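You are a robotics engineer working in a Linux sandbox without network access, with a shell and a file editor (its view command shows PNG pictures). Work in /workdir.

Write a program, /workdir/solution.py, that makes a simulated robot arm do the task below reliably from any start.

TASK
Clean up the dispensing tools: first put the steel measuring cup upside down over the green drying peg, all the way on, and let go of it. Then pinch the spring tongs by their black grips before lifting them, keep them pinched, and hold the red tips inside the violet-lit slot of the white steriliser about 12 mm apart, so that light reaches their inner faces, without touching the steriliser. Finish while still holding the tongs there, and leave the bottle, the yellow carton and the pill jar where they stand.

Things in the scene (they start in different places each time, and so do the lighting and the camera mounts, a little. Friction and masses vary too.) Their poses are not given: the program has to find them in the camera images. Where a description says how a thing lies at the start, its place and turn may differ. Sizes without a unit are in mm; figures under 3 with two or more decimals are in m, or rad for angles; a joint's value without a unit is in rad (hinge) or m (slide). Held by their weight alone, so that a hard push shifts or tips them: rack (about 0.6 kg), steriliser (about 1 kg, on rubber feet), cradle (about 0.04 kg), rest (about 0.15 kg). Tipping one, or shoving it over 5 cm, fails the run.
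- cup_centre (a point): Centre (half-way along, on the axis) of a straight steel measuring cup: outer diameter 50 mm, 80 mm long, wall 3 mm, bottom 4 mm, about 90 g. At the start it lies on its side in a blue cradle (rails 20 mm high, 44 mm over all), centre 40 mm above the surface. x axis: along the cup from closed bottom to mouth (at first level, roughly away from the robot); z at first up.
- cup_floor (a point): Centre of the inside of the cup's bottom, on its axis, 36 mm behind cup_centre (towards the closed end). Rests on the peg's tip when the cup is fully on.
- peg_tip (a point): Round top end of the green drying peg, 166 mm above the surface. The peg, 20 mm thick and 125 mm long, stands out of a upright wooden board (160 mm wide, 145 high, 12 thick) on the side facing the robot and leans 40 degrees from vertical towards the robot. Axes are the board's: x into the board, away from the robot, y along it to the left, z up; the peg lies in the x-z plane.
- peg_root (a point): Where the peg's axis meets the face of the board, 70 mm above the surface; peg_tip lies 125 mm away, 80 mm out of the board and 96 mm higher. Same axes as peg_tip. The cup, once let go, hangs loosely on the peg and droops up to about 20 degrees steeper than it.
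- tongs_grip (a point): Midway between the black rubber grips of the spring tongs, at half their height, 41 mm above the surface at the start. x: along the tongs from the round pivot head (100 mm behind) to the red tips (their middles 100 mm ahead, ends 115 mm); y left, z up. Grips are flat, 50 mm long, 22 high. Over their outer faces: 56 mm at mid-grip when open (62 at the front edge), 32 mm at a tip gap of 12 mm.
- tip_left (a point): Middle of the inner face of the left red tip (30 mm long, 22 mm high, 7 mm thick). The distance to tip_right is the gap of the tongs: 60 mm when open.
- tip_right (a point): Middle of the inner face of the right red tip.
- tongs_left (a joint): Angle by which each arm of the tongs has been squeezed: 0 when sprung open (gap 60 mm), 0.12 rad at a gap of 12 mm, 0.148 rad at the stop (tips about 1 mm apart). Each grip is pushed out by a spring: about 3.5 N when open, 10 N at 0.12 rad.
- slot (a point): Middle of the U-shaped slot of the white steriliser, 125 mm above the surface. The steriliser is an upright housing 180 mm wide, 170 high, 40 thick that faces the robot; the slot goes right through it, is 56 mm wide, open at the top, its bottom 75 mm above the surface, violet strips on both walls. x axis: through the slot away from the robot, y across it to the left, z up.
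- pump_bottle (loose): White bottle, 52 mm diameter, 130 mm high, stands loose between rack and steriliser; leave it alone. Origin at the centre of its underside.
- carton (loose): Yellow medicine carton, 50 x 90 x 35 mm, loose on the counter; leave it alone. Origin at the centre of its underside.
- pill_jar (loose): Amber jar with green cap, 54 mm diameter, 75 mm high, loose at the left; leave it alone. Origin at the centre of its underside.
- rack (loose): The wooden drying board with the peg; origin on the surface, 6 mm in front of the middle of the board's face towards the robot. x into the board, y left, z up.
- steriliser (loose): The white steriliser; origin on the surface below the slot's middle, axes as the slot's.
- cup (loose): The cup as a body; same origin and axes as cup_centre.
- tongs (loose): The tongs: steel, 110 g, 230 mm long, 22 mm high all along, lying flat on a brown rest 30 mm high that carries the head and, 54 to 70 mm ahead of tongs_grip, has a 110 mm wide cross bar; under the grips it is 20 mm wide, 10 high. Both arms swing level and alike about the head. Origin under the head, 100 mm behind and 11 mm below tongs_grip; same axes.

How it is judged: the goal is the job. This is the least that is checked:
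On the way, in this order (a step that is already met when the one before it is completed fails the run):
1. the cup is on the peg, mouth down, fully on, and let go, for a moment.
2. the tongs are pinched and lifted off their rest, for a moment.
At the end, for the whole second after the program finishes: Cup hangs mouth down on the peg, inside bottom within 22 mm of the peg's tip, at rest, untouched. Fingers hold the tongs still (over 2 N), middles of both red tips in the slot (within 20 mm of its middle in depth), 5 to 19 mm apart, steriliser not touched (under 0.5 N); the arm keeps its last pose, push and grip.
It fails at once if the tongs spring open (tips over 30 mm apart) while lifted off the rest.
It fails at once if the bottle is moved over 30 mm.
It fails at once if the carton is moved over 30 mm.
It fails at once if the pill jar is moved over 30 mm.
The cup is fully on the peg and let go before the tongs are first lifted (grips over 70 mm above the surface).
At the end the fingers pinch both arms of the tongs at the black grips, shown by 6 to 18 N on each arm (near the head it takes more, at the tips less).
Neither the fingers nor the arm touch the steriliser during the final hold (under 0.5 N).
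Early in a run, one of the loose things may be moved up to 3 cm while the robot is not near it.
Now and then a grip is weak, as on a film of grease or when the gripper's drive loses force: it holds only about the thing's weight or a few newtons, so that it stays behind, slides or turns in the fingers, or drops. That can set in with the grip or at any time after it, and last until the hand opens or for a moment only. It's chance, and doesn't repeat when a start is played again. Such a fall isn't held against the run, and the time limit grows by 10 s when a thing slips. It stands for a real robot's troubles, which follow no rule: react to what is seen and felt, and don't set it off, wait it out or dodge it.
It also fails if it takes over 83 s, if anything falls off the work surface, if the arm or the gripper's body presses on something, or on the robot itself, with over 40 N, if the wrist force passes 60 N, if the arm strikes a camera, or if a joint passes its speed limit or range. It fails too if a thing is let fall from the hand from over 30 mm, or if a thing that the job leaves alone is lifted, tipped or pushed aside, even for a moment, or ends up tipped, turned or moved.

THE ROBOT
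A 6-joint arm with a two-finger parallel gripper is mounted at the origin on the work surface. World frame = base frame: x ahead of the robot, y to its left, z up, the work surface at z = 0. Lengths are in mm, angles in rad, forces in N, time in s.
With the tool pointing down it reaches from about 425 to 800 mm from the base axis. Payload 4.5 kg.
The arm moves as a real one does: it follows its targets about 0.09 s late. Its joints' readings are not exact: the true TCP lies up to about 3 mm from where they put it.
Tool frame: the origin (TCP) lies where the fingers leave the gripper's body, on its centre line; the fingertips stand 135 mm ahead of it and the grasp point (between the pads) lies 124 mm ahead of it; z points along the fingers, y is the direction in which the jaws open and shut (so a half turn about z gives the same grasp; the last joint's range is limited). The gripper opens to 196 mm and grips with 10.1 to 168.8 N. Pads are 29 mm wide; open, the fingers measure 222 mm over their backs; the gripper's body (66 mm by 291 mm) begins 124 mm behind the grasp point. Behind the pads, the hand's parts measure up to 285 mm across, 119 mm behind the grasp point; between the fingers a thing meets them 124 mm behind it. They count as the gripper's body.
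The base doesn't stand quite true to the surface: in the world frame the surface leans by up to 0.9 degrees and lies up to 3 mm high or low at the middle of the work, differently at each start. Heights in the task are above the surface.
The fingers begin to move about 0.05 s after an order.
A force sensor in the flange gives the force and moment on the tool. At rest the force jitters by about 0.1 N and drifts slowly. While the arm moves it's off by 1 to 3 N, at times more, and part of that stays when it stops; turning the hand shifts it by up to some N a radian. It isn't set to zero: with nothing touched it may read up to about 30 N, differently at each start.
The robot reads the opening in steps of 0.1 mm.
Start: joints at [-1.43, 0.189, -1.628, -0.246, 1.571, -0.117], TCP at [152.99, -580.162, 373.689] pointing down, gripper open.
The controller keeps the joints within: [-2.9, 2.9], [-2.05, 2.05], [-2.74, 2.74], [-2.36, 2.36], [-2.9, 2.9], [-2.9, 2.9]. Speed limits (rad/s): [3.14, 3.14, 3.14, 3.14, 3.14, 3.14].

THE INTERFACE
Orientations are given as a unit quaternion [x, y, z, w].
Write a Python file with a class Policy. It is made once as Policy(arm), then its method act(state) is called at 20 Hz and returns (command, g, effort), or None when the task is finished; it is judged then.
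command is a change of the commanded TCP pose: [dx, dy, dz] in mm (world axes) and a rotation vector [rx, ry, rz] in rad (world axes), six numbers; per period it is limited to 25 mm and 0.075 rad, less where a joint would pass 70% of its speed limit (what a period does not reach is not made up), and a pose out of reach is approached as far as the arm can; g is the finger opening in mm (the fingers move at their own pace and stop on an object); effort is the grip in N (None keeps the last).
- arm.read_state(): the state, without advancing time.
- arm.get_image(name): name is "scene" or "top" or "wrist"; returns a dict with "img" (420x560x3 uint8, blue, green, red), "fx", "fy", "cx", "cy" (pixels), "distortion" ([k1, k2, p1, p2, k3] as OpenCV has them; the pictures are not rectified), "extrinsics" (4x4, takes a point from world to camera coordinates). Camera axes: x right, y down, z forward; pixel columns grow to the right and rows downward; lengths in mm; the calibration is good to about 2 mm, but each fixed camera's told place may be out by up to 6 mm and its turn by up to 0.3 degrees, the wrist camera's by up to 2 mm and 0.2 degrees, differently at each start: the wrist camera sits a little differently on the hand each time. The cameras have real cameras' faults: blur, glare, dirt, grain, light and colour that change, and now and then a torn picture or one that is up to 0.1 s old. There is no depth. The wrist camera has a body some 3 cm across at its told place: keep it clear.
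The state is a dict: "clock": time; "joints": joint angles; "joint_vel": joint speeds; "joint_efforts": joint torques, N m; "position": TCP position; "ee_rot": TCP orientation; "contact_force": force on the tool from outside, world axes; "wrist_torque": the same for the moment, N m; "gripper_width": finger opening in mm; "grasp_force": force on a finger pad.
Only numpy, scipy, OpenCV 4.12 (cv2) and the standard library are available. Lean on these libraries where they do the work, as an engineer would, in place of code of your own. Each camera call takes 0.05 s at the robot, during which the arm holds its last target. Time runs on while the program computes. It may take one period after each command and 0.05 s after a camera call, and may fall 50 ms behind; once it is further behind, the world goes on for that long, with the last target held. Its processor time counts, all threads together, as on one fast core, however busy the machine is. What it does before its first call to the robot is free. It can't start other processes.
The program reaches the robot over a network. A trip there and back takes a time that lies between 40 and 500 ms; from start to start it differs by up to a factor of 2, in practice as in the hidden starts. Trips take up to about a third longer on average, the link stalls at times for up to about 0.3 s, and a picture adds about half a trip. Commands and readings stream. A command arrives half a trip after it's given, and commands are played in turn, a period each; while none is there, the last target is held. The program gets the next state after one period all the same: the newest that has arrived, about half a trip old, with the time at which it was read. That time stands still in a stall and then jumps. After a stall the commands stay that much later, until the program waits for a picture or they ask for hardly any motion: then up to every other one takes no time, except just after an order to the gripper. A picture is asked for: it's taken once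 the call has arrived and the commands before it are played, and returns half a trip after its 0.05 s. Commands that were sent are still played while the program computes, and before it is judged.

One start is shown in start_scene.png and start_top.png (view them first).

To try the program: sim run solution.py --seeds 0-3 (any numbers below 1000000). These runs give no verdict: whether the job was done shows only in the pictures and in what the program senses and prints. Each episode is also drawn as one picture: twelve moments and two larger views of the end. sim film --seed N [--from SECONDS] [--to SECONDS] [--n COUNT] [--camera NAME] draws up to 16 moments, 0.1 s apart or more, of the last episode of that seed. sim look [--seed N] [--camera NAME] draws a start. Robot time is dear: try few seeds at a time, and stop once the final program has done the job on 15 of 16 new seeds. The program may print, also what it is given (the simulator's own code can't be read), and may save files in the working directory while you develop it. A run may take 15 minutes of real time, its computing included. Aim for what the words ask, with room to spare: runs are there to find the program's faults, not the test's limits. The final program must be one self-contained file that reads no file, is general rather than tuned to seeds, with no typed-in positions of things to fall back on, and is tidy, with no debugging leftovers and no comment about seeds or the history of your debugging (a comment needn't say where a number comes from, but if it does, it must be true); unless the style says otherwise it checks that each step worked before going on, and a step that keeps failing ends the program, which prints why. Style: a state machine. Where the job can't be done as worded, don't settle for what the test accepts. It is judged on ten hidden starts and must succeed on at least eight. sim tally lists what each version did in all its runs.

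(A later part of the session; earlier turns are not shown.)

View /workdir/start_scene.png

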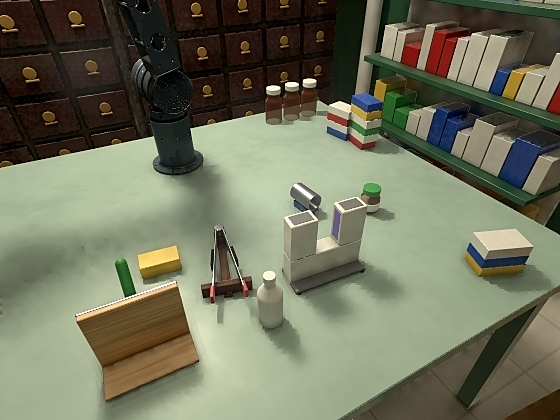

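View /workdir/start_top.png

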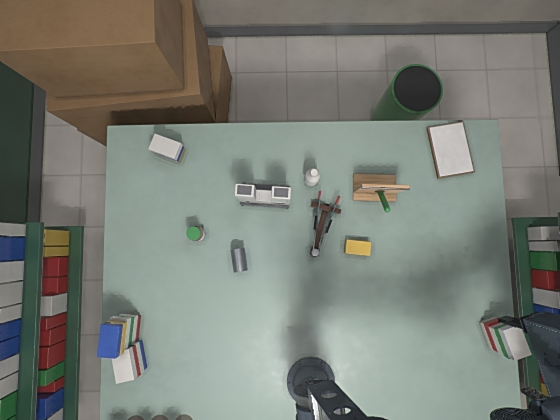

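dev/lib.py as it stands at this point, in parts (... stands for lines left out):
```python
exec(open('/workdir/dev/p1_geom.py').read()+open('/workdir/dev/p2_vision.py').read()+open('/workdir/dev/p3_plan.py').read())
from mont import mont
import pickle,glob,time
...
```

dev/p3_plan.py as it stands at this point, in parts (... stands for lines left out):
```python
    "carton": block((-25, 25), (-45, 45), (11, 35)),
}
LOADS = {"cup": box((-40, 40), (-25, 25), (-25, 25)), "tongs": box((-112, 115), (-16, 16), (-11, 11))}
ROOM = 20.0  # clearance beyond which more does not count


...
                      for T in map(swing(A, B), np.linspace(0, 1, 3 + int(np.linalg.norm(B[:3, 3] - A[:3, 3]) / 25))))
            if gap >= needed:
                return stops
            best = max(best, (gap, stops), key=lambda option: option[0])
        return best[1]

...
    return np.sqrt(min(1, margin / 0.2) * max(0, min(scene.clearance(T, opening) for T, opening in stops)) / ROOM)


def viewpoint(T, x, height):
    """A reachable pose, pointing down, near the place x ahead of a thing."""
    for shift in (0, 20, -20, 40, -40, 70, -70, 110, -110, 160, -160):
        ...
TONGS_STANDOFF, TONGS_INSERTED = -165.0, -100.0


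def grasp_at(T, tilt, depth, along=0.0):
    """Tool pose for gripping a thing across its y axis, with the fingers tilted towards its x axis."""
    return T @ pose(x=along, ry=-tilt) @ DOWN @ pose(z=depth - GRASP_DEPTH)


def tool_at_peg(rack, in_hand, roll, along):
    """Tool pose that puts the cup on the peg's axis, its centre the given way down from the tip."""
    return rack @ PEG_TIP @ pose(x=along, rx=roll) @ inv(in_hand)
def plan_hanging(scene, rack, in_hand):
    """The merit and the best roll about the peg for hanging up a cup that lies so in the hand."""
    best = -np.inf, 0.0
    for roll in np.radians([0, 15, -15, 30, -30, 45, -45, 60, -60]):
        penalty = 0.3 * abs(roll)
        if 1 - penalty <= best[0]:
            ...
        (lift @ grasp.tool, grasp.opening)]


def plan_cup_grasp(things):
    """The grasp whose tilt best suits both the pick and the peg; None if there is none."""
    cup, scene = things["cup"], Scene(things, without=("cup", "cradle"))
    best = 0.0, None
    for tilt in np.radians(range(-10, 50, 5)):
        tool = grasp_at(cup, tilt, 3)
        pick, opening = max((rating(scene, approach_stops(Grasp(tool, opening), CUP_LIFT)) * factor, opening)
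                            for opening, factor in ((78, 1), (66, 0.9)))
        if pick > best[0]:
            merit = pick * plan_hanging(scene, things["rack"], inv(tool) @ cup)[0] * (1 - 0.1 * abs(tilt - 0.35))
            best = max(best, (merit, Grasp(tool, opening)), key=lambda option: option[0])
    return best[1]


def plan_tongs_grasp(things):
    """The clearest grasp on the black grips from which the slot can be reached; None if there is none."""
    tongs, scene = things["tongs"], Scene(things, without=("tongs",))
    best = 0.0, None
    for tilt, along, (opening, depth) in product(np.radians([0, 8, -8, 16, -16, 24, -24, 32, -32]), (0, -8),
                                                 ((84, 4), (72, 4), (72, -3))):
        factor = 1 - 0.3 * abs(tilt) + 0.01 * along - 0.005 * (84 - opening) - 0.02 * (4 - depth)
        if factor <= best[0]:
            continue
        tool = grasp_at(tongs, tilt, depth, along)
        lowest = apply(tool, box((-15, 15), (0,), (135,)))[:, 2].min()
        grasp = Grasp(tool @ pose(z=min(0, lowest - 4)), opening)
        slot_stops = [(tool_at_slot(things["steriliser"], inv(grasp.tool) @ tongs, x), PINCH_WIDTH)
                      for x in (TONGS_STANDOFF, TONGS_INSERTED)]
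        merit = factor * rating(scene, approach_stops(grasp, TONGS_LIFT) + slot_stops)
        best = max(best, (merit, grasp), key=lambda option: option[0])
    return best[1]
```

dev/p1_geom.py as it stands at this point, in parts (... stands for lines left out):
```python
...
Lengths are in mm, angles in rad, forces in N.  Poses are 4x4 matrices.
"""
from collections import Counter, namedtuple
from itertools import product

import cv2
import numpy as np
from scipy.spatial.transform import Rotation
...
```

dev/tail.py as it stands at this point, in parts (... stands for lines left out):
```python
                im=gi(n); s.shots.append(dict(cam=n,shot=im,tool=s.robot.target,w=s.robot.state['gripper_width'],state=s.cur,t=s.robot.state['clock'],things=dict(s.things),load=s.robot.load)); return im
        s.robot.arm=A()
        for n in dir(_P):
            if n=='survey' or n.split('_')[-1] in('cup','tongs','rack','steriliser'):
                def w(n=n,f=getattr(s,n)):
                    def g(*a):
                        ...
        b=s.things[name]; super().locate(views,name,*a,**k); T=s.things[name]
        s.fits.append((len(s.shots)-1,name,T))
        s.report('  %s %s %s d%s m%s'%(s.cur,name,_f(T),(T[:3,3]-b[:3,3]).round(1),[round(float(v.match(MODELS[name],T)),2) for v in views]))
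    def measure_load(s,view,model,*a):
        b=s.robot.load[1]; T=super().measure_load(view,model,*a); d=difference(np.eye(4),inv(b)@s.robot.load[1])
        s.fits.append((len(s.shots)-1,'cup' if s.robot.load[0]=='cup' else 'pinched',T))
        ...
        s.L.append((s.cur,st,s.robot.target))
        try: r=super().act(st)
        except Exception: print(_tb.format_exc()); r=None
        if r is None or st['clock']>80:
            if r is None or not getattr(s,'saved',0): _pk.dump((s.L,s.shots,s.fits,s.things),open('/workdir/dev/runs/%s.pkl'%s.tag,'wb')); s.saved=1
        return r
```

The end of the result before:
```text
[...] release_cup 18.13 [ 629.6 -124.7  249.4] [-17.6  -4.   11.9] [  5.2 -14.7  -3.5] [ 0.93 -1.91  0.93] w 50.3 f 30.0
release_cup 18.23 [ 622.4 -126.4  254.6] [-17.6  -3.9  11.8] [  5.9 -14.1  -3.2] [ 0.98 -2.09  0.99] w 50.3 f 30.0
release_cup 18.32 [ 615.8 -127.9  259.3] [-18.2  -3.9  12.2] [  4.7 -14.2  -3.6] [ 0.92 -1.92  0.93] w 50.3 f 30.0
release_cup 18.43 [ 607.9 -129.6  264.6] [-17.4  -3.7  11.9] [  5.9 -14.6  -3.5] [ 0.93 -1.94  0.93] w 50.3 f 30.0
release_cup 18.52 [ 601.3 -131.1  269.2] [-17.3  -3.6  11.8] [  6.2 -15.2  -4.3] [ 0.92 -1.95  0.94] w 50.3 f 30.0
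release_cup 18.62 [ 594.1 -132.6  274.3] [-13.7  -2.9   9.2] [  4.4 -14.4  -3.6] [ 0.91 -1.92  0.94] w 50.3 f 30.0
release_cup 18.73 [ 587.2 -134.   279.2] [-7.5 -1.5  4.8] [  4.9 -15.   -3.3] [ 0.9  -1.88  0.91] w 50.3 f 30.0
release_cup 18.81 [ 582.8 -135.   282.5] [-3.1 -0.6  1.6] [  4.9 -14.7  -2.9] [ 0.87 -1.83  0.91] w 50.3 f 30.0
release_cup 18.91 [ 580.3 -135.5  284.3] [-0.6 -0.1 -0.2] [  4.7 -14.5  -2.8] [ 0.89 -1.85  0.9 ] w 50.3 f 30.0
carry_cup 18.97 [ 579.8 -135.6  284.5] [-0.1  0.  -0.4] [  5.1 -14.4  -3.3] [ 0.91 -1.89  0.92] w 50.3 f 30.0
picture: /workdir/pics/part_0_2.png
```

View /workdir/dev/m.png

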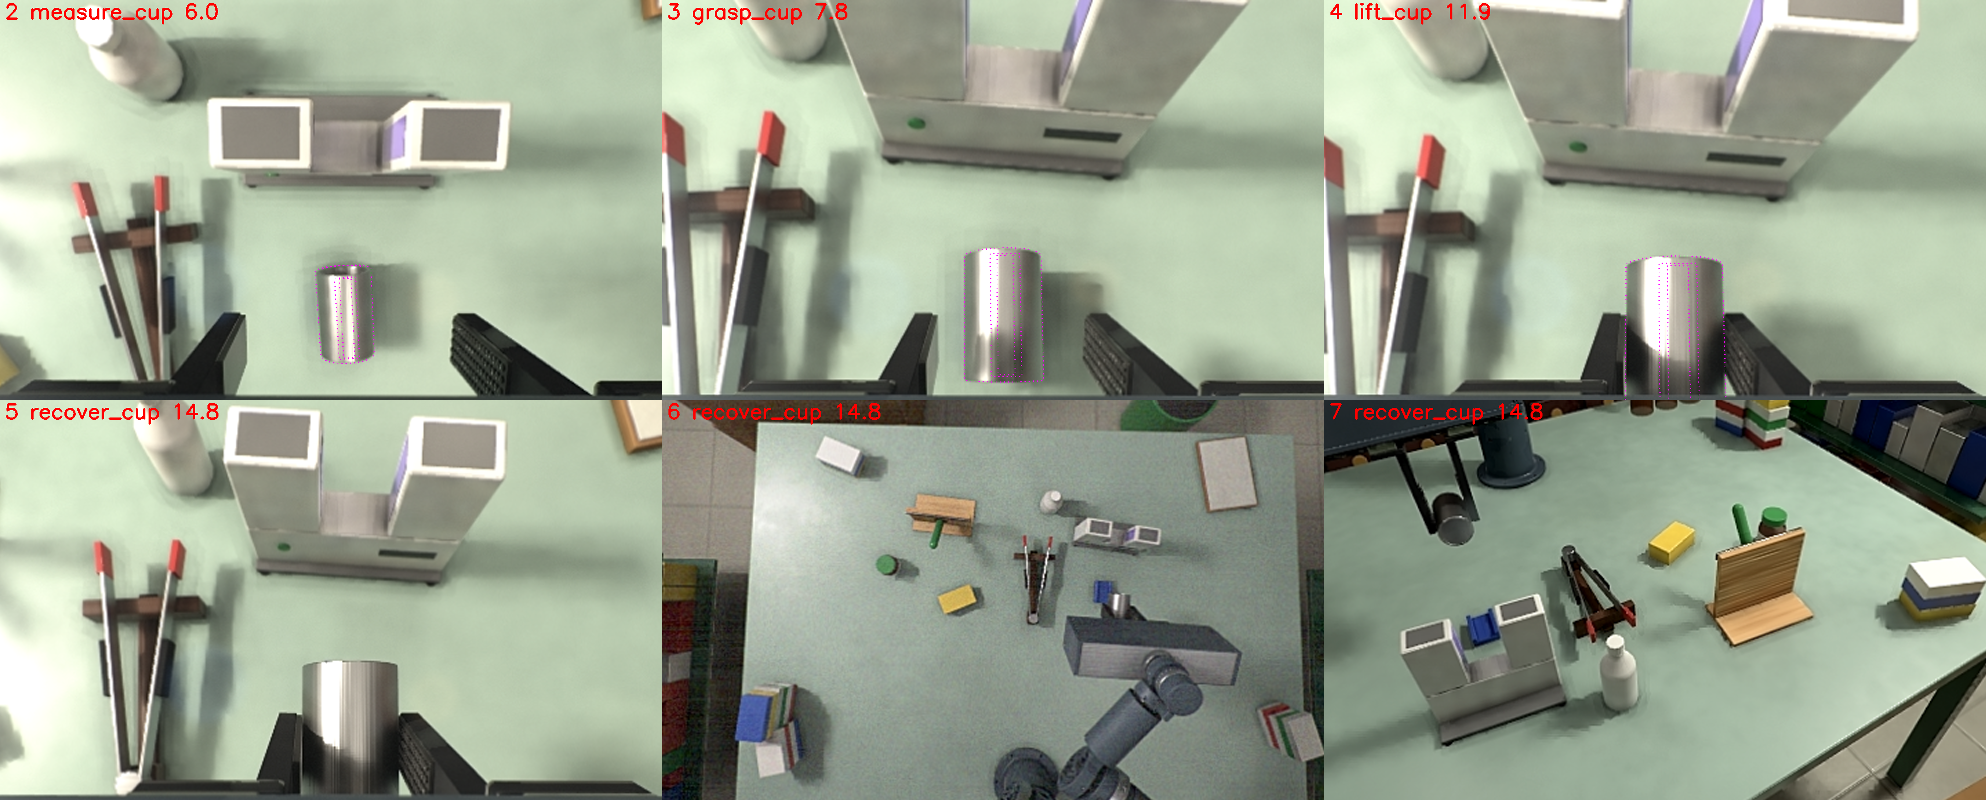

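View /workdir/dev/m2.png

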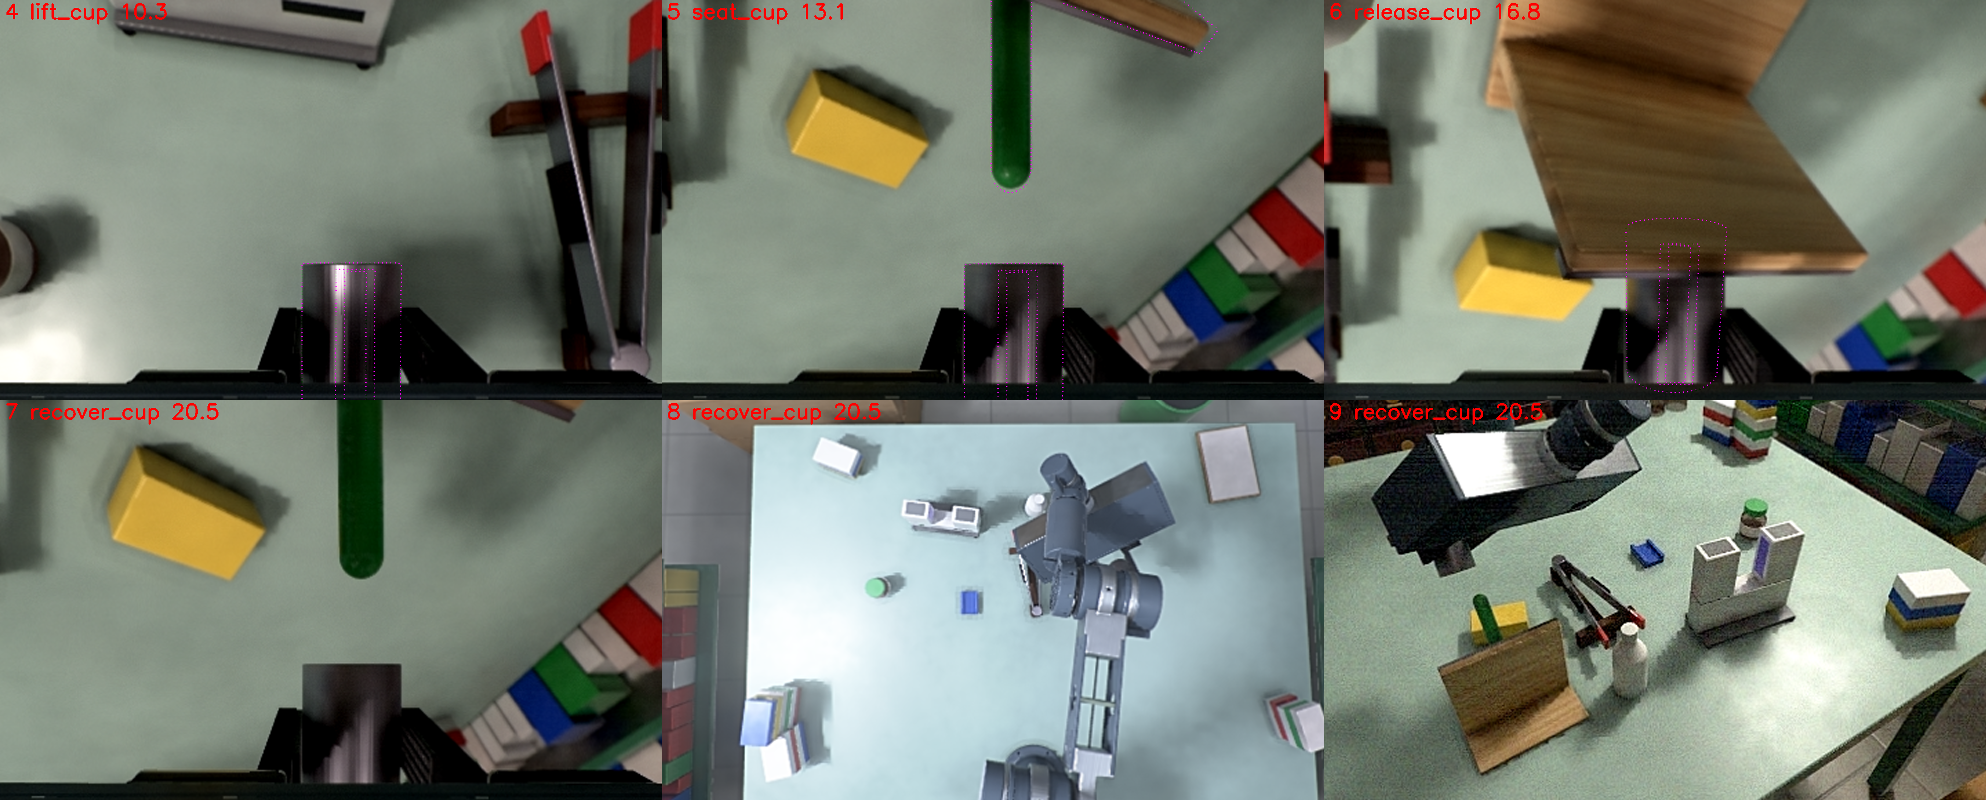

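```bash
cd /workdir/dev; cat > t_held.py <<'E'
from lib import *
import sys
def fh(view,model,expected,slide,swivel):
    poses = [expected @ pose(ry=a) for a in np.arange(-swivel, swivel + 0.01, 0.1)]
    T = search([view], model, poses, grid(slide, 0, slide, 2) @ expected[:3, :3].T)[0]
    a=difference(np.eye(4),inv(expected)@T)
    for _ in range(2): T=refine([view], model, T, [20, 1, 12, 0.01, 0.25, 0.02],expected)
    N=search([view], model, [expected], grid(8, 0, 0, 1) @ expected[:3, :3].T)[0]
    N=refine([view], model, N, [4, 1, .3, 0.01, 0.005, 0.02])
    return T,N,a
for f in sorted(glob.glob('runs/*.pkl')):
    L,shots,fits,things=pickle.load(open(f,'rb'));first={}
    for i,s in enumerate(shots):
        ld=s['load'] or (('cup',None) if s['state']=='recover_cup' and s['cam']=='wrist' else None)
        if ld and s['state']!='release_cup':
            n=ld[0];ih=first.setdefault(n,ld[1]);m=MODELS['cup'] if n=='cup' else PINCHED_TONGS
            v=View(s['shot'],s['tool'],s['w']);E=s['tool']@ih;T,N,a=fh(v,m,E,20,.6);d=difference(np.eye(4),inv(E)@T)
            print(f[5:-4].ljust(6),s['state'].ljust(13),'search',a[[0,2,4]],'fit x %5.1f y %4.1f z %5.1f p %5.2f  m %.2f  nominal x %5.1f m %.2f'%(d[0],d[1],d[2],d[4],v.match(m,T),(inv(E)@N)[0,3],v.match(m,N)))
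E
OMP_NUM_THREADS=1 python3 t_held.py
```

```text
14177  lift_cup      search [ 0.  -8.   0.6] fit x  -0.6 y -0.2 z   0.0 p  0.03  m 0.69  nominal x  -0.3 m 0.69
14177  seat_cup      search [  0.  -10.    0.6] fit x  -4.4 y -0.2 z   0.8 p  0.01  m 0.41  nominal x  -0.4 m 0.55
14177  lift_tongs    search [  0.  -20.   -0.2] fit x  -0.1 y  0.0 z -18.5 p -0.15  m 0.82  nominal x  -3.3 m 0.83
14177  insert_tongs  search [  2.  -20.   -0.3] fit x   0.2 y -0.0 z -15.1 p -0.08  m 0.85  nominal x  -2.5 m 0.85
14177  check_tongs   search [  2.  -20.   -0.3] fit x  -0.6 y  0.2 z -13.6 p -0.04  m 0.79  nominal x  -3.0 m 0.79
1790   lift_cup      search [  2. -14.   0.] fit x  -0.1 y  0.4 z  -4.5 p  0.02  m 0.70  nominal x  -0.1 m 0.68
1790   seat_cup      search [  0. -12.  -0.] fit x  -0.5 y  0.4 z  -4.4 p -0.00  m 0.60  nominal x  -0.8 m 0.59
1790   lift_tongs    search [-0.   2.   0.2] fit x  -4.1 y  0.0 z   1.4 p  0.02  m 0.79  nominal x  -3.7 m 0.77
1790   insert_tongs  search [2.  6.  0.2] fit x  -3.4 y  0.1 z   3.4 p -0.04  m 0.76  nominal x  -2.4 m 0.67
1790   check_tongs   search [0.  4.  0.2] fit x  -6.7 y  0.5 z   8.0 p  0.02  m 0.64  nominal x  -2.8 m 0.69
2752   lift_cup      search [ 16.  -20.   -0.5] fit x  21.3 y -0.6 z  -3.9 p  0.07  m 0.42  nominal x  -0.7 m 0.68
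2752   seat_cup      search [20.  -4.  -0.6] fit x  23.3 y -0.5 z  -1.4 p -0.02  m 0.39  nominal x  -1.2 m 0.66
2752   recover_cup   search [20.  -4.  -0.6] fit x  23.5 y -0.7 z  -1.6 p -0.02  m 0.38  nominal x  -1.0 m 0.67
3370   lift_cup      search [ 2. -8.  0.] fit x   0.1 y  0.0 z  -1.5 p -0.02  m 0.67  nominal x  -0.3 m 0.67
3370   seat_cup      search [  4.  -20.    0.4] fit x   0.2 y -0.1 z  -2.1 p -0.04  m 0.73  nominal x  -0.5 m 0.72
3370   lift_tongs    search [  4.  -20.   -0.1] fit x  -1.8 y  0.6 z -12.5 p -0.14  m 0.85  nominal x  -2.9 m 0.79
3370   insert_tongs  search [  2.  -20.   -0.2] fit x  -3.9 y  0.6 z  -8.8 p -0.18  m 0.81  nominal x  -2.6 m 0.76
3370   check_tongs   search [  2.  -20.   -0.3] fit x  -3.0 y  0.5 z  -7.6 p -0.11  m 0.71  nominal x  -3.1 m 0.67
469    lift_cup      search [ 0. -4.  0.] fit x  -0.8 y -0.6 z  -2.2 p  0.02  m 0.55  nominal x  -0.9 m 0.54
469    recover_cup   search [  4.  -20.    0.6] fit x  -0.8 y -0.6 z  -3.8 p -0.06  m 0.50  nominal x  -2.2 m 0.49
5688   lift_cup      search [20.  -6.  -0.6] fit x  23.8 y -0.2 z  -0.4 p  0.03  m 0.40  nominal x  -0.9 m 0.72
5688   seat_cup      search [ -0.  -20.    0.6] fit x  -0.9 y -0.2 z  -1.5 p -0.00  m 0.69  nominal x  -1.1 m 0.69
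5688   lift_tongs    search [ -0.  -20.   -0.2] fit x  -2.2 y  0.3 z -14.5 p -0.10  m 0.87  nominal x  -4.0 m 0.80
5688   insert_tongs  search [  0.  -20.   -0.2] fit x  -3.0 y  0.3 z  -0.5 p -0.05  m 0.77  nominal x  -2.9 m 0.76
5688   check_tongs   search [  0.  -20.   -0.2] fit x  -1.1 y  0.0 z -19.2 p -0.09  m 0.79  nominal x  -3.4 m 0.78
6274   lift_cup      search [-2.  -2.   0.1] fit x  -1.0 y -0.6 z  -1.2 p  0.02  m 0.31  nominal x  -0.9 m 0.30
6274   seat_cup      search [ -2.  -20.    0.6] fit x  -6.9 y -0.5 z  -0.5 p -0.02  m 0.25  nominal x  -1.3 m 0.37
6274   lift_tongs    search [  0.  -14.   -0.2] fit x  -2.0 y  0.1 z -12.5 p -0.05  m 0.75  nominal x  -3.2 m 0.70
6274   insert_tongs  search [  0.  -14.   -0.2] fit x  -2.5 y  0.2 z   0.6 p -0.05  m 0.69  nominal x  -2.3 m 0.68
6274   check_tongs   search [ 0.  -8.  -0.2] fit x  -2.6 y  0.3 z   0.6 p -0.05  m 0.58  nominal x  -2.4 m 0.56
```

```bash
cd /workdir/dev; python3 - <<'E'
s=open('p2_vision.py').read()
s=s.replace('''        scores[i] += outline.weights @ view.response(outline, pixels, True) / outline.weights.sum()
''','''        scores[i] += view.score(outline, pixels)
''')
a=s.index("    def sees(");b=s.index("    def outline(")
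s=s[:a]+'''    def score(self, outline, pixels):
        """How well the visible outline lies on edges, for each sample: about 0 for nothing, 1 at best."""
        seen = outline.weights @ cv2.remap(self.visible, pixels, None, cv2.INTER_NEAREST)
        return outline.weights @ self.response(outline, pixels, True) / np.maximum(seen, 0.4 * outline.weights.sum())

'''+s[b:]
a=s.index("    def coverage(");b=s.index("def search(")
s=s[:a]+'''    def pixels(self, points):
        return np.float32(self.project(points))[:, None]

    def coverage(self, model, T):
        """Share of the model's outline that lies in the clear part of the picture."""
        pixels = self.pixels(apply(T, self.outline(model, T, 8).points))
        return cv2.remap(self.visible, pixels, None, cv2.INTER_NEAREST).mean()

    def match(self, model, T):
        outline = self.outline(model, T, 2)
        return self.score(outline, self.pixels(apply(T, outline.points)))[0]


'''+s[b:]
s=s.replace("return Outline(*map(np.array, zip(*samples)))","points, normals, weights, cues = map(np.array, zip(*samples))\n        return Outline(points, normals, np.float32(weights), cues)")
s=s.replace('''level = cv2.GaussianBlur(-self.channels["green"], (0, 0), 1.5)''','''red, blue = (cv2.GaussianBlur(self.channels[cue], (0, 0), 1.5) for cue in ("red", "blue"))
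            level = np.minimum((red + blue) / 2, np.minimum(red, blue) + 0.1)''')
a=s.index("def find_anywhere");b=s.index("def footprints")
s=s[:a]+'''def find_anywhere(view, name, height, turn, taken):
    """Search the whole work area of a top view, except within the (place, radius) pairs taken."""
    model, shifts = MODELS[name], WORK_SHIFTS
    for place, radius in taken:
        shifts = shifts[np.linalg.norm((WORK_MIDDLE[:3, 3] + shifts - place)[:, :2], axis=1) > radius]
    found = [search([view], model, turned(T, min(turn, 0.06), 0.06), grid(6, 6, 0, 2))[0]
             for T in search([view], model, turned(WORK_MIDDLE @ pose(z=height), turn, 0.12), shifts, 4)]
    return max(found, key=lambda T: view.match(model, T))


def find_near(views, name, T, radius, turn, spread=ON_SURFACE):
    """Search around an earlier estimate."""
    found = search(views, MODELS[name], turned(T, turn, 0.06), grid(radius, radius, 0, 2.5))[0]
    return refine(views, MODELS[name], found, spread)


def find_fallen(views, name, T, radius):
    """Search around an earlier estimate for a thing that may lie aslant, or on top of another."""
    model = MODELS[name]
    T = search(views, model, turned(T, 0.18, 0.06), grid(radius, radius, 0, 2.5))[0]
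    slopes = [T @ pose(ry=slope) for slope in np.arange(-0.3, 0.31, 0.1)]
    T = search(views, model, slopes, grid(10, 10, 25, 2.5))[0]
    return refine(views, model, refine(views, model, T, FALLEN), FALLEN)


def find_held(view, model, expected):
    """The pose of a held thing, and whether it has plainly slid or swivelled between the pads."""
    axes = expected[:3, :3].T
    kept = search([view], model, [expected], grid(5, 0, 0, 1) @ axes)[0]
    kept = refine([view], model, kept, [2, 1, 0.3, 0.01, 0.005, 0.02])
    swivelled = [expected @ pose(ry=angle) for angle in np.arange(-0.8, 0.81, 0.1)]
    moved = [refine([view], model, T, [6, 1, 5, 0.01, 0.1, 0.02])
             for T in search([view], model, swivelled, grid(25, 0, 15, 2) @ axes, 2)]
    moved = max(moved, key=lambda T: view.match(model, T))
    slipped = view.match(model, moved) > 1.15 * view.match(model, kept) + 0.04
    return (moved if slipped else kept), slipped


def shows_mouth(view, cup):
    """Whether the end of the cup towards its x axis is open: a rim that differs from what lies within."""
    rim, within = (cv2.remap(view.channels["dark"], view.pixels(apply(cup @ ALONG_X, cylinder(r, (CUP_HALF_LENGTH,), 48))),
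                             None, cv2.INTER_LINEAR) for r in (23, 18))
    return np.median(np.abs(rim / within - 1))


'''+s[b:]
s=s.replace("WORK_MIDDLE = pose(x=570)","FALLEN = np.array([20, 20, 8, 0.1, 0.1, 0.2])\nWORK_MIDDLE = pose(x=570)")
open('p2_vision.py','w').write(s)

s=open('p3_plan.py').read()
a=s.index("def viewpoint(");b=s.index("Grasp = ")
s=s[:a]+'''def viewpoints(T, x):
    """Poses pointing down, ever farther from the place x ahead of a thing."""
    for shift in (0, 20, -20, 40, -40, 70, -70, 110, -110, 160, -160):
        rz = np.clip(heading(T), -0.6, 0.6)
        place = T[:2, 3] + x * np.array([np.cos(rz), np.sin(rz)])
        yield pose(*place * (1 + shift / np.linalg.norm(place)), VIEW_HEIGHT, rz=rz) @ DOWN


def end_views(cup):
    """Poses that aim the wrist camera slantwise at the end of the cup towards its x axis."""
    for slant, distance in product((0.75, 0.6, 0.45), (260, 320)):
        yield pose(*apply(cup, (CUP_HALF_LENGTH, 0, 0))) @ pose(rz=heading(cup)) @ pose(ry=slant) @ pose(
            -50, 0, distance, rz=np.arctan2(cup[1, 3], cup[0, 3]) - heading(cup)) @ DOWN


'''+s[b:]
s=s.replace("def viewpoints(","VIEW_HEIGHT = 350.0\n\n\ndef viewpoints(")
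s=s.replace('''def grasp_at(T, tilt, depth, along=0.0):
    """Tool pose for gripping a thing across its y axis, with the fingers tilted towards its x axis."""
    return T @ pose(x=along, ry=-tilt) @ DOWN @ pose(z=depth - GRASP_DEPTH)
''','''def grasp_at(T, tilt, lean, depth, along, opening, floor):
    """A grasp across a thing's y axis, the fingers tilted towards its x axis and leaning about it.

    The grasp point goes the given depth past the thing's middle, unless the floor is in the way.
    """
    tool = T @ pose(x=along, rx=lean) @ pose(ry=-tilt) @ DOWN @ pose(z=depth - GRASP_DEPTH)
    lowest = apply(tool, box((-15, 15), (-opening / 2 - 13, opening / 2 + 13), (135,)))[:, 2].min()
    return Grasp(tool @ pose(z=min(0, lowest - floor)), opening)
''')
s=s.replace("[0, 15, -15, 30, -30, 45, -45, 60, -60]","[0, 15, -15, 30, -30, 45, -45, 60, -60, 75, -75]")
a=s.index("def plan_cup_grasp")
s=s[:a]+'''def plan_cup_grasp(things):
    """The grasp whose tilt best suits both the pick and the peg; None if there is none."""
    cup, scene = things["cup"], Scene(things, without=("cup",) if things["cup"][2, 3] < 32 else ("cup", "cradle"))
    best = 0.0, None
    for lean, tilt in product(np.radians([0, 15, -15]), np.radians(range(-20, 50, 5))):
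        factor = 1 - 0.1 * abs(tilt - 0.35) - 2 * abs(lean)
        if factor <= best[0]:
            continue
        grasps = [grasp_at(cup, tilt, lean, 3, 0, opening, 8) for opening in (78, 66)]
        pick, grasp = max(((rating(scene, approach_stops(grasp, CUP_LIFT)) * factor * share, grasp)
                           for grasp, share in zip(grasps, (1, 0.9))), key=merit_of)
        in_hand = inv(grasp.tool) @ cup
        if pick > best[0] and in_hand[2, 3] < GRASP_DEPTH + 4:
            best = max(best, (pick * plan_hanging(scene, things["rack"], in_hand)[0], grasp), key=merit_of)
    return best[1]


def plan_tongs_grasp(things):
    """The clearest grasp on the black grips from which the slot can be reached; None if there is none."""
    tongs, scene = things["tongs"], Scene(things, without=("tongs",))
    floor = min(tongs[2, 3] - 7, 15)
    best = 0.0, None
    for lean, tilt, along, (opening, depth) in product((0, 0.12, -0.12), np.radians([0, 8, -8, 16, -16, 24, -24, 32, -32]),
                                                       (0, -8), ((84, 4), (72, 4), (72, -3))):
        factor = 1 - 0.3 * abs(tilt) - 2 * abs(lean) + 0.01 * along - 0.005 * (84 - opening) - 0.02 * (4 - depth)
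        if factor <= best[0]:
            continue
        grasp = grasp_at(tongs, tilt, lean, depth, along, opening, floor)
        in_hand = between_pads(grasp.tool, tongs)
        slot_stops = [(tool_at_slot(things["steriliser"], in_hand, x), PINCH_WIDTH) for x in (TONGS_STANDOFF, TONGS_INSERTED)]
        best = max(best, (factor * rating(scene, approach_stops(grasp, TONGS_LIFT) + slot_stops), grasp), key=merit_of)
    return best[1]

'''
s=s.replace("key=lambda option: option[0]","key=merit_of").replace("in_hand = inv(grasp.tool) @ cup","in_hand = between_pads(grasp.tool, cup)")
s=s.replace("def tool_at_peg",'''def between_pads(tool, T):
    """The pose in the hand that a thing takes when the pads centre it and turn its y axis across them."""
    in_hand = inv(tool) @ T
    return pose(in_hand[0, 3], 0, in_hand[2, 3], ry=np.arctan2(-in_hand[2, 0], in_hand[0, 0])) @ DOWN


def tool_at_peg''')
s=s.replace("ROOM = 20.0","merit_of = itemgetter(0)\nROOM = 20.0")
open('p3_plan.py','w').write(s)
s=open('p1_geom.py').read().replace("from itertools import product\n","from itertools import product\nfrom operator import itemgetter\n");open('p1_geom.py','w').write(s)

s=open('p4_policy.py').read()
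s=s.replace("CUP_EFFORT, TONGS_EFFORT = 30.0, 25.0\nGOOD_MATCH = 0.22","CUP_EFFORT, TONGS_EFFORT = 22.0, 25.0")
s=s.replace("440.0, 300.0, 90.0, 45.0","440.0, 300.0, 80.0, 35.0")
s=s.replace('''of the thing that is held
''','''of the thing that is held
        self.watching = False  # whether a failing grip interrupts the action
''')
s=s.replace("if self.load and not self.grip_is_firm(self.load[0]):\n","if self.watching and not self.grip_is_firm(self.load[0]):\n            self.watching = False\n")
s=s.replace('''    def step(self''','''    def is_empty(self):
        """Whether the fingers have closed to their order without meeting anything."""
        return self.state["gripper_width"] < self.opening + 5 and self.state["grasp_force"] < 1

    def step(self''')
a=s.index("MAX_VISITS = 5")
s=s[:a]+'''MAX_VISITS = 5
LEAST_MATCH = 0.15


class Policy:
    """Each state is a generator of commands that returns the next state's name or raises a Setback."""

    def __init__(self, arm):
        self.robot = Robot(arm)
        self.home = self.robot.target
        self.things = {}  # the latest pose of each thing
        self.fallen = set()  # names of the things that have slipped from the hand
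        self.views = []  # wrist pictures of the thing that is to be picked up
        self.grasp = None
        self.roll = 0.0  # turn of the hand about the peg
        self.commands = self.run()

    def act(self, state):
        self.robot.state = state
        return next(self.commands, None)

    def run(self):
        state, visits = "survey", Counter()
        while state != "done":
            visits[state] += 1
            if visits[state] > MAX_VISITS:
                self.report(f"giving up: {state} keeps failing")
                return
            try:
                state = yield from getattr(self, state)()
            except Setback as setback:
                self.report(f"{state}: {setback}")
                if setback.state is None:
                    self.report("giving up: there is no way round that")
                    return
                state = setback.state

    def report(self, text):
        print(f"{self.robot.state['clock']:5.1f} s  {text}")

    # ---- shared steps

    def scene(self, *without):
        return Scene(self.things, without)

    def usable(self, poses):
        """The first of the tool poses that is in reach and clear, or None."""
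        scene = self.scene()
        return next((T for T in poses if joint_margin(T) > 0.1 and scene.clearance(T, self.robot.opening) > 15), None)

    def look_at(self, name, x):
        """Take a wrist picture from above a thing."""
        self.robot.opening = 110.0
        tool = self.usable(viewpoints(self.things[name], x))
        if tool is None:
            raise Setback(f"the {name} is out of reach", None)
        yield from self.robot.travel(self.scene(), tool)
        return self.robot.look()

    def look_from_top(self):
        """Take a top picture with the arm out of the way."""
        if self.robot.target is not self.home:
            yield from self.robot.travel(self.scene(), self.home)
        return self.robot.look("top")

    def locate(self, views, name, radius, turn, otherwise, spread=ON_SURFACE):
        """Measure a thing's pose anew, near where it was last seen."""
        if name in self.fallen and len(views) > 1:
            T = find_fallen(views, name, self.things[name], radius)
        else:
            T = find_near(views, name, self.things[name], radius, turn, spread)
        if max(view.match(MODELS[name], T) for view in views) < LEAST_MATCH:
            raise Setback(f"the {name} cannot be seen at the expected place", otherwise)
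        self.things[name] = T

    def update_obstacles(self, view, names):
        """Follow those of the things that are well in view, in case one has been moved."""
        for name in names:
            if view.coverage(MODELS[name], self.things[name]) > 0.55:
                T = find_near([view], name, self.things[name], 35, 0 if name in ("jar", "bottle") else 0.12)
                if view.match(MODELS[name], T) > 0.4:
                    self.things[name] = T

    def pick(self, name, planner, radius, holder, closed, effort):
        """Hover over a thing, measure it from there too, go down and close the fingers on it."""
        robot = self.robot
        for measured_twice in (False, True):
            if holder and name not in self.fallen:
                self.things[holder] = self.things[name]
            self.grasp = planner(self.things)
            if self.grasp is None:
                raise Setback("no grasp is both clear and in reach", f"find_{name}")
            robot.opening = self.grasp.opening
            yield from robot.travel(self.scene(), self.grasp.tool @ HOVER)
            if not measured_twice:
                self.locate(self.views + [robot.look()], name, radius, 0.18, f"find_{name}", ON_SURFACE * (1, 1, 0.5, 1, 1, 1))
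        arrived = yield from robot.slide(self.grasp.tool, CREEP if name in self.fallen else APPROACH, 8)
        if arrived:
            yield from robot.grip(closed, effort)
        if not (arrived and robot.grip_is_firm(name)):
            why = "the grip is not firm" if arrived else "the hand was stopped on its way down"
            retry = f"find_{name}" if robot.is_empty() else f"measure_{name}"
            yield from self.let_go(self.grasp.opening)
            raise Setback(why, retry)
        robot.load, robot.watching = (name, between_pads(robot.target, self.things[name])), True

    def let_go(self, opening):
        """Open the fingers and draw them back."""
        robot = self.robot
        robot.load, robot.watching = None, False
        yield from robot.grip(opening)
        yield from robot.slide(robot.target @ HOVER, CARRY)

    def has_slipped(self, view):
        """Measure the pose in the hand of the thing that is held, and tell whether it has shifted."""
        robot = self.robot
        name, in_hand = robot.load
        T, slipped = find_held(view, PINCHED_TONGS if name == "tongs" else MODELS["cup"], robot.target @ in_hand)
        robot.load = name, inv(robot.target) @ T
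        return slipped

    def put_back(self):
        """Set the held thing down where it was picked up, so that it can be gripped anew."""
        robot = self.robot
        name, robot.watching = robot.load[0], False
        yield from robot.travel(self.scene(name), pose(z=40) @ self.grasp.tool, CARRY)
        dropped = robot.is_empty()
        if not dropped:
            yield from robot.slide(self.grasp.tool, CREEP, 4)
        self.fallen.add(name)
        yield from self.let_go(self.grasp.opening)
        return f"find_{name}" if dropped else f"measure_{name}"

    def find_again(self, name, height):
        """Search the work area for a thing that has been lost, whichever way it is turned."""
        self.robot.load, self.robot.watching = None, False
        view = yield from self.look_from_top()
        others = {other: T for other, T in self.things.items() if other in STARTS and other != name}
        taken = [(place, radius - 20) for place, radius in footprints(others)]
        self.things[name] = find_anywhere(view, name, height, np.pi / 2 if name == "cup" else np.pi, taken)
        self.fallen.add(name)

    # ---- finding everything

    def survey(self):
        view, things = (yield from self.look_from_top()), {}
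        for name, (height, turn) in STARTS.items():
            things[name] = find_anywhere(view, name, height, turn, footprints(things))
            if view.match(MODELS[name], things[name]) < LEAST_MATCH:
                raise Setback(f"the {name} cannot be found", "survey")
        self.things = {**things, "cradle": things["cup"], "rest": things["tongs"]}
        return "measure_rack"

    def measure_rack(self):
        view = yield from self.look_at("rack", -110)
        self.locate([view], "rack", 45, 0.18, "survey")
        return "measure_cup"

    # ---- the cup

    def measure_cup(self):
        self.views = [(yield from self.look_at("cup", 0 if "cup" in self.fallen else 30))]
        self.locate(self.views, "cup", 60, 0.3, "find_cup")
        self.update_obstacles(self.views[0], ("rack", "steriliser", "tongs", "carton", "jar"))
        self.things["rest"] = self.things["tongs"]
        return "orient_cup" if "cup" in self.fallen else "grasp_cup"

    def orient_cup(self):
        """Look at one end of a fallen cup to tell its mouth from its bottom."""
        half_turn = pose(rz=np.pi)
        ends = [self.things["cup"], self.things["cup"] @ half_turn]
        for cup in sorted(ends, key=lambda T: -T[:2, 0] @ T[:2, 3]):
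            tool = self.usable(end_views(cup))
            if tool is not None:
                self.things["cup"] = cup
                yield from self.robot.travel(self.scene(), tool)
                self.views.append(self.robot.look())
                self.locate(self.views, "cup", 25, 0.18, "find_cup")
                if shows_mouth(self.views[-1], self.things["cup"]) < 0.2:
                    self.things["cup"] = self.things["cup"] @ half_turn
                return "grasp_cup"
        raise Setback("neither end of the cup can be looked at", None)

    def grasp_cup(self):
        yield from self.pick("cup", plan_cup_grasp, 10 if "cup" in self.fallen else 45, "cradle", CUP_WIDTH - 20, CUP_EFFORT)
        return "lift_cup"

    def lift_cup(self):
        robot = self.robot
        yield from robot.slide(CUP_LIFT @ robot.target, CARRY / 2)
        if self.has_slipped(robot.look()) and "cup" not in self.fallen:
            raise Setback("the cup has slipped in the fingers", "put_back")
        return "carry_cup"

    def plan_roll(self):
        merit, self.roll = plan_hanging(self.scene("cup"), self.things["rack"], self.robot.load[1])
        if merit <= 0:
            raise Setback("the peg cannot be reached with the cup held so", "put_back")

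    def at_peg(self, along):
        return tool_at_peg(self.things["rack"], self.robot.load[1], self.roll, along)

    def tip_in_cup(self):
        """The peg's tip in the frame of the held cup."""
        return (inv(tool_pose(self.robot.state) @ self.robot.load[1]) @ self.things["rack"] @ PEG_TIP)[:3, 3]

    def carry_cup(self):
        self.plan_roll()
        yield from self.robot.travel(self.scene("cup"), self.at_peg(CUP_STANDOFF - 10), CARRY)
        return "align_cup"

    def align_cup(self):
        robot = self.robot
        view = robot.look()
        if self.has_slipped(view):
            self.report("the cup has slipped in the fingers; allowing for it")
        self.locate([view], "rack", 40, 0.12, "align_cup", ON_SURFACE * (1, 1, 0.3, 1, 1, 0.1))
        if min(joint_margin(self.at_peg(CUP_SEATED)), joint_margin(self.at_peg(CUP_SEATED) @ HOVER)) < 0.02:
            raise Setback("the peg is out of reach from this side", "carry_cup")
        yield from robot.slide(self.at_peg(CUP_STANDOFF + 10), APPROACH)
        return "seat_cup"

    def seat_cup(self):
        robot = self.robot
        yield from robot.slide(self.at_peg(CUP_SEATED), CREEP, 5)
        self.things["rack"] = refine([robot.look()], MODELS["board"], self.things["rack"], [5, 5, 1, 0.01, 0.01, 0.02])
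        if self.tip_in_cup()[0] + CUP_FLOOR > 15:
            yield from robot.slide(self.at_peg(CUP_STANDOFF - 10), APPROACH)
            raise Setback("the cup did not go all the way on", "align_cup")
        return "release_cup"

    def release_cup(self):
        """Let go, and see that the cup hangs all the way on the peg."""
        yield from self.let_go(CUP_RELEASE_OPENING)
        view, peg = self.robot.look(), self.things["rack"] @ PEG_TIP
        view.hide(apply(self.things["rack"], BOARD_TOP))
        if view.match(MODELS["peg"], self.things["rack"]) > 0.5:
            raise Setback("the peg is bare", "find_cup")
        drooping = [peg @ pose(ry=droop) @ pose(x=CUP_FLOOR, rx=self.roll) for droop in np.arange(0, 0.5, 0.1)]
        cup = search([view], MODELS["cup"], drooping, grid(25, 5, 10, 2.5) @ peg[:3, :3].T)[0]
        self.things["cup"] = cup = refine([view], MODELS["cup"], cup, [4, 3, 3, 0.01, 0.06, 0.06])
        gap = np.linalg.norm(apply(cup, (-CUP_FLOOR, 0, 0)) - peg[:3, 3])
        self.report(f"the cup hangs with its floor {gap:.0f} mm from the peg's tip")
        return "measure_steriliser" if gap < 22 else "regrip_cup"

    def regrip_cup(self):
        """Take hold of a cup that hangs only part of the way on."""
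        robot, peg = self.robot, self.things["rack"] @ PEG_TIP
        along = (inv(peg) @ self.things["cup"])[0, 3]
        self.report("the cup is not all the way on")
        seated = robot.target @ inv(HOVER)
        tool = pose(*peg[:3, 0] * (along - CUP_SEATED)) @ seated
        yield from robot.slide(tool, APPROACH, 5)
        yield from robot.grip(CUP_WIDTH - 20, CUP_EFFORT)
        yield from robot.slide(seated, CREEP, 5)
        return "release_cup"

    def recover_cup(self):
        robot = self.robot
        yield from robot.settle()
        tip = self.tip_in_cup()
        if tip[0] < CUP_HALF_LENGTH - 10 and np.hypot(tip[1], tip[2]) < CUP_WIDTH / 2:
            return "release_cup" if robot.is_empty() else "seat_cup"
        if robot.is_empty():
            raise Setback("the cup has left the hand", "find_cup")
        if not robot.grip_is_firm("cup"):
            raise Setback("the grip stays weak", "put_back")
        robot.watching = True
        self.has_slipped(robot.look())
        return "carry_cup"

    def find_cup(self):
        yield from self.find_again("cup", CUP_WIDTH / 2)
        return "measure_cup"

    # ---- the tongs

    def measure_steriliser(self):
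        view = yield from self.look_at("steriliser", -90)
        self.locate([view], "steriliser", 45, 0.18, "measure_steriliser")
        self.update_obstacles(view, ("bottle",))
        return "measure_tongs"

    def measure_tongs(self):
        self.views = [(yield from self.look_at("tongs", -50))]
        self.locate(self.views, "tongs", 45, 0.24, "find_tongs")
        self.update_obstacles(self.views[0], ("carton",))
        return "pinch_tongs"

    def pinch_tongs(self):
        yield from self.pick("tongs", plan_tongs_grasp, 10, "rest", PINCH_WIDTH, TONGS_EFFORT)
        return "lift_tongs"

    def inspect_tongs(self):
        """Take a wrist picture, and have the tongs gripped anew if it shows that they have slipped."""
        view = self.robot.look()
        if self.has_slipped(view):
            raise Setback("the tongs have slipped in the fingers", "withdraw_tongs")
        return view

    def at_slot(self, along):
        return tool_at_slot(self.things["steriliser"], self.robot.load[1], along)

    def lift_tongs(self):
        yield from self.robot.slide(TONGS_LIFT @ self.robot.target, CARRY / 2)
        self.inspect_tongs()
        return "carry_tongs"

    def carry_tongs(self):
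        yield from self.robot.travel(self.scene("tongs"), self.at_slot(TONGS_STANDOFF), CARRY)
        self.inspect_tongs()
        return "insert_tongs"

    def insert_tongs(self):
        """Move the tips to the slot's middle, and see that they are there."""
        robot = self.robot
        if not (yield from robot.slide(self.at_slot(TONGS_INSERTED), APPROACH, 5)):
            yield from robot.slide(self.at_slot(TONGS_STANDOFF), APPROACH)
            raise Setback("the tongs met the steriliser", "put_back")
        self.locate([self.inspect_tongs()], "steriliser", 15, 0.06, "insert_tongs")
        yield from robot.settle()
        tips = apply(inv(self.things["steriliser"] @ SLOT) @ tool_pose(robot.state) @ robot.load[1], (100, 0, 0))
        if (np.abs(tips) > (7, 5, 12)).any():
            raise Setback("the tips are off the slot's middle", "insert_tongs")
        self.report(f"done: the tips are {np.linalg.norm(tips):.0f} mm from the slot's middle, the grips pinched to "
                    f"{robot.state['gripper_width']:.1f} mm with {robot.state['grasp_force']:.1f} N")
        return "done"

    def withdraw_tongs(self):
        """Draw the tips out of the slot, if they are in it."""
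        robot, steriliser = self.robot, self.things["steriliser"]
        robot.watching = False
        grips = (inv(steriliser) @ robot.target @ robot.load[1])[:3, 3]
        if grips[0] > TONGS_STANDOFF and abs(grips[1]) < 20:
            yield from robot.slide(pose(*steriliser[:3, 0] * (TONGS_STANDOFF - grips[0])) @ robot.target, APPROACH)
        return "put_back"

    def recover_tongs(self):
        robot = self.robot
        yield from robot.settle()
        if robot.is_empty():
            raise Setback("the tongs have left the hand", "find_tongs")
        return "withdraw_tongs"

    def find_tongs(self):
        yield from self.find_again("tongs", 21)
        return "measure_tongs"
'''
open('p4_policy.py','w').write(s)
s=open('p2_vision.py').read().replace('MODELS["board"] = MODELS["rack"][1:]','MODELS["peg"], MODELS["board"] = MODELS["rack"][:1], MODELS["rack"][1:]');open('p2_vision.py','w').write(s)
s=open('tail.py').read()
a=s.index("    def measure_load");b=s.index("    def act")
s=s[:a]+'''    def has_slipped(s,view):
        b=s.robot.load[1]; r=super().has_slipped(view); d=difference(np.eye(4),inv(b)@s.robot.load[1]); T=s.robot.target@s.robot.load[1]
        n=s.robot.load[0]; s.fits.append((len(s.shots)-1,'cup' if n=='cup' else 'pinched',T))
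        s.report('  %s held %s d%s %s m%.2f'%(s.cur,r,d[:3].round(1),d[3:].round(2),view.match(MODELS['cup'] if n=='cup' else PINCHED_TONGS,T))); return r
'''+s[b:]
s=s.replace("if n=='survey' or n.split('_')[-1] in('cup','tongs','rack','steriliser'):","if n in('survey','put_back') or n.split('_')[-1] in('cup','tongs','rack','steriliser') and n not in('tip_in_cup','inspect_tongs'):")
s=s.replace("        if r is None or st","        r=_fault(s,r)\n        if r is None or st")
s+='''
_sm=shows_mouth
def shows_mouth(v,c):
    r=_sm(v,c); print('mouth',r); return r
def _fault(s,r): return r
'''
open('tail.py','w').write(s)
E
cat > t_held.py <<'E'
from lib import *
for f in sorted(glob.glob('runs/*.pkl')):
    L,shots,fits,things=pickle.load(open(f,'rb'));first={};o=f[5:-4].ljust(6)
    for i,s in enumerate(shots):
        ld=s['load'] or (('cup',None) if s['state']=='recover_cup' and s['cam']=='wrist' else None)
        if ld and s['state'] not in('release_cup',) and not(s['state']=='seat_cup' and any(x['state']=='align_cup' for x in shots)):
            n=ld[0];ih=first.setdefault(n,ld[1]);m=MODELS['cup'] if n=='cup' else PINCHED_TONGS
            v=View(s['shot'],s['tool'],s['w']);E=s['tool']@ih;T,sl=find_held(v,m,E);o+=' %s %d %.2f'%(n[0],sl,v.match(m,T))
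            for off in [pose(z=7),pose(ry=.3),pose(x=8,z=6,ry=-.3)]:
                T,sl=find_held(v,m,E@off);d=difference(np.eye(4),inv(E)@T);o+=' [%d %.0f %.0f %.2f]'%(sl,d[0],d[2],d[4])
            o+='\n      '
    print(o.rstrip())
E
export OMP_NUM_THREADS=1; python3 t_held.py; python3 t_cup.py | tail -13; python3 t_plan.py | sed -n '1p;5p;24p;39p;55p;61p'; python3 t_plan.py | grep -c NONE
```

```text
14177  c 0 0.69 [0 -1 7 0.00] [0 -3 1 0.30] [1 -1 -1 0.02]
       c 0 0.55 [0 -1 7 0.00] [0 -4 1 0.30] [1 1 -4 -0.20]
       t 0 0.83 [0 -5 7 0.00] [1 -3 -6 -0.09] [1 -3 -5 -0.09]
       t 0 0.86 [0 -4 7 0.00] [1 -1 -11 -0.06] [1 -1 -11 -0.06]
       t 0 0.80 [0 -2 7 0.00] [1 -1 -14 -0.06] [1 -1 -11 -0.06]
1790   c 0 0.71 [0 -1 7 0.00] [0 -4 1 0.30] [1 -1 -5 0.05]
       c 0 0.61 [0 -2 7 0.00] [0 -5 2 0.30] [1 -1 -6 0.00]
       t 0 0.77 [1 -4 5 0.11] [0 3 -1 0.30] [1 -1 7 0.11]
       t 0 0.67 [0 -2 7 -0.00] [0 4 -1 0.30] [1 -1 11 0.08]
       t 0 0.69 [1 -3 8 0.12] [0 3 -1 0.30] [1 -3 8 0.12]
2752   c 0 0.68 [0 -1 7 0.00] [0 -5 1 0.30] [1 -1 -2 0.03]
       c 0 0.67 [0 -1 7 0.00] [0 -6 2 0.30] [1 -2 -3 -0.06]
       c 0 0.67 [0 -1 7 0.00] [0 -5 1 0.30] [1 -1 -1 -0.01]
3370   c 0 0.71 [0 -1 7 0.00] [0 -1 0 0.30] [0 8 6 -0.30]
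       c 0 0.73 [0 -2 7 0.00] [0 -2 1 0.30] [1 0 -4 -0.04]
       t 0 0.80 [0 -6 7 0.00] [1 -1 -15 -0.18] [1 -3 -11 -0.16]
       t 0 0.77 [0 -4 7 -0.00] [1 -3 -11 -0.19] [1 -3 -9 -0.17]
       t 0 0.67 [0 -4 7 0.00] [1 -1 -17 -0.18] [1 -3 -11 -0.17]
469    c 0 0.54 [0 -2 7 0.00] [0 -3 1 0.30] [1 -1 -3 0.01]
       c 0 0.49 [0 -4 7 0.00] [0 -3 1 0.30] [1 -1 -5 -0.04]
5688   c 0 0.72 [0 -1 7 0.00] [0 -3 1 0.30] [0 7 6 -0.30]
       c 0 0.69 [0 -2 7 0.00] [0 -3 1 0.30] [1 -1 1 0.00]
       t 0 0.80 [0 -5 7 0.00] [1 -2 -16 -0.11] [1 -3 -9 -0.07]
       t 0 0.77 [0 -4 7 -0.00] [0 4 -1 0.30] [1 -2 -10 -0.11]
       t 0 0.78 [0 -4 7 -0.00] [1 -2 -17 -0.07] [1 -2 -16 -0.07]
6274   c 0 0.30 [0 -2 7 0.00] [0 -3 1 0.30] [1 -1 -1 0.06]
       c 0 0.37 [0 -2 7 0.00] [1 -1 -6 -0.24] [1 -3 11 -1.09]
       t 0 0.70 [0 -4 7 0.00] [1 -1 -14 -0.10] [1 -1 -16 -0.11]
       t 0 0.68 [0 -3 7 -0.00] [1 -1 -8 -0.12] [1 -1 -7 -0.12]
       t 0 0.57 [0 -3 7 -0.00] [1 -1 -9 -0.15] [1 -1 -10 -0.16]
45 0.63 0.56 (472.0 238.0 40.0 -0.180) (476.0 264.0 40.0 -0.180) [0.48 0.14 0.89 0.77] [0.63 0.68 0.45 0.53]
30 0.62 0.55 (462.0 248.0 40.0 -0.060) (472.0 212.0 40.0 0.060) [0.57 0.56 0.61 0.74] [0.87 0.93 0.18 0.38]
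23 0.58 0.50 (432.0 122.0 40.0 0.420) (422.0 160.0 40.0 0.240) [0.42 0.02 0.8  0.83] [0.83 0.91 0.12 0.3 ]
46 0.67 0.58 (530.0 -108.0 40.0 0.180) (538.0 -132.0 40.0 0.420) [0.66 0.71 0.67 0.64] [0.46 0.04 0.8  0.75]
33 0.66 0.57 (424.0 -228.0 40.0 -0.060) (426.0 -204.0 40.0 0.060) [0.6  0.49 0.74 0.75] [ 0.5  -0.07  0.75  0.78]
56 0.56 0.46 (550.0 152.0 40.0 -0.300) (528.0 162.0 40.0 -0.420) [0.49 0.24 0.7  0.65] [0.34 0.2  0.53 0.68]
61 0.66 0.56 (434.0 128.0 40.0 0.240) (444.0 154.0 40.0 0.180) [0.53 0.27 0.81 0.84] [0.72 0.8  0.36 0.47]
10 0.37 0.26 (492.0 -172.0 40.0 0.060) (516.0 -166.0 40.0 0.180) [0.36 0.06 0.28 0.67] [0.27 0.25 0.15 0.41]
53 0.72 0.61 (498.0 -94.0 40.0 0.240) (504.0 -68.0 40.0 0.180) [0.6  0.55 0.83 0.82] [0.74 0.81 0.48 0.5 ]
11 0.55 0.43 (522.0 188.0 40.0 -0.180) (516.0 234.0 40.0 -0.060) [0.44 0.02 0.66 0.83] [0.73 0.84 0.11 0.22]
24 0.57 0.45 (432.0 -190.0 40.0 0.180) (558.0 -4.0 40.0 -0.060) [0.45 0.28 0.74 0.67] [0.32 0.2  0.73 0.39]
49 0.45 0.33 (454.0 178.0 40.0 0.300) (482.0 160.0 40.0 0.420) [0.51 0.42 0.2  0.71] [ 0.55  0.67 -0.15  0.46]
[0.59 0.44 0.77 0.78] [0.49 0.48 0.5  0.49]
0 cup r525 rack r693 tilt 15 op 78 jm 0.24 cl 20 | roll -15 jm 0.36 cl 20 via 2 || tilt 16 op 84 z 120 jm 0.22 cl 20 slot jm 0.38 via 3 0.19 0.22
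4 cup r485 rack r664 tilt 10 op 78 jm 0.20 cl 20 | roll -30 jm 0.32 cl 17 via 3 || tilt 16 op 84 z 122 jm 0.20 cl 18 slot jm 0.55 via 3 0.17 0.62
23 cup r449 rack r665 tilt 10 op 66 jm 0.08 cl 16 | roll 30 jm 0.08 cl 16 via 2 || tilt 8 op 84 z 120 jm 0.24 cl 17 slot jm 0.39 via 1 0.51 0.35
38 cup r516 rack r663 tilt 15 op 78 jm 0.21 cl 20 | roll 30 jm 0.24 cl 18 via 3 || tilt 16 op 84 z 120 jm 0.19 cl 10 slot jm 0.35 via 2 0.24 0.64
54 cup r498 rack r638 tilt 15 op 78 jm 0.18 cl 20 | roll 0 jm 0.25 cl 20 via 3 || tilt -0 op 84 z 120 jm 0.39 cl 20 slot jm 0.66 via 1 0.22 0.17
60 cup r553 rack r643 tilt 20 op 78 jm 0.22 cl 20 | roll 0 jm 0.41 cl 20 via 3 || tilt 8 op 72 z 120 jm 0.26 cl 14 slot jm 0.56 via 1 0.30 0.54
0
```

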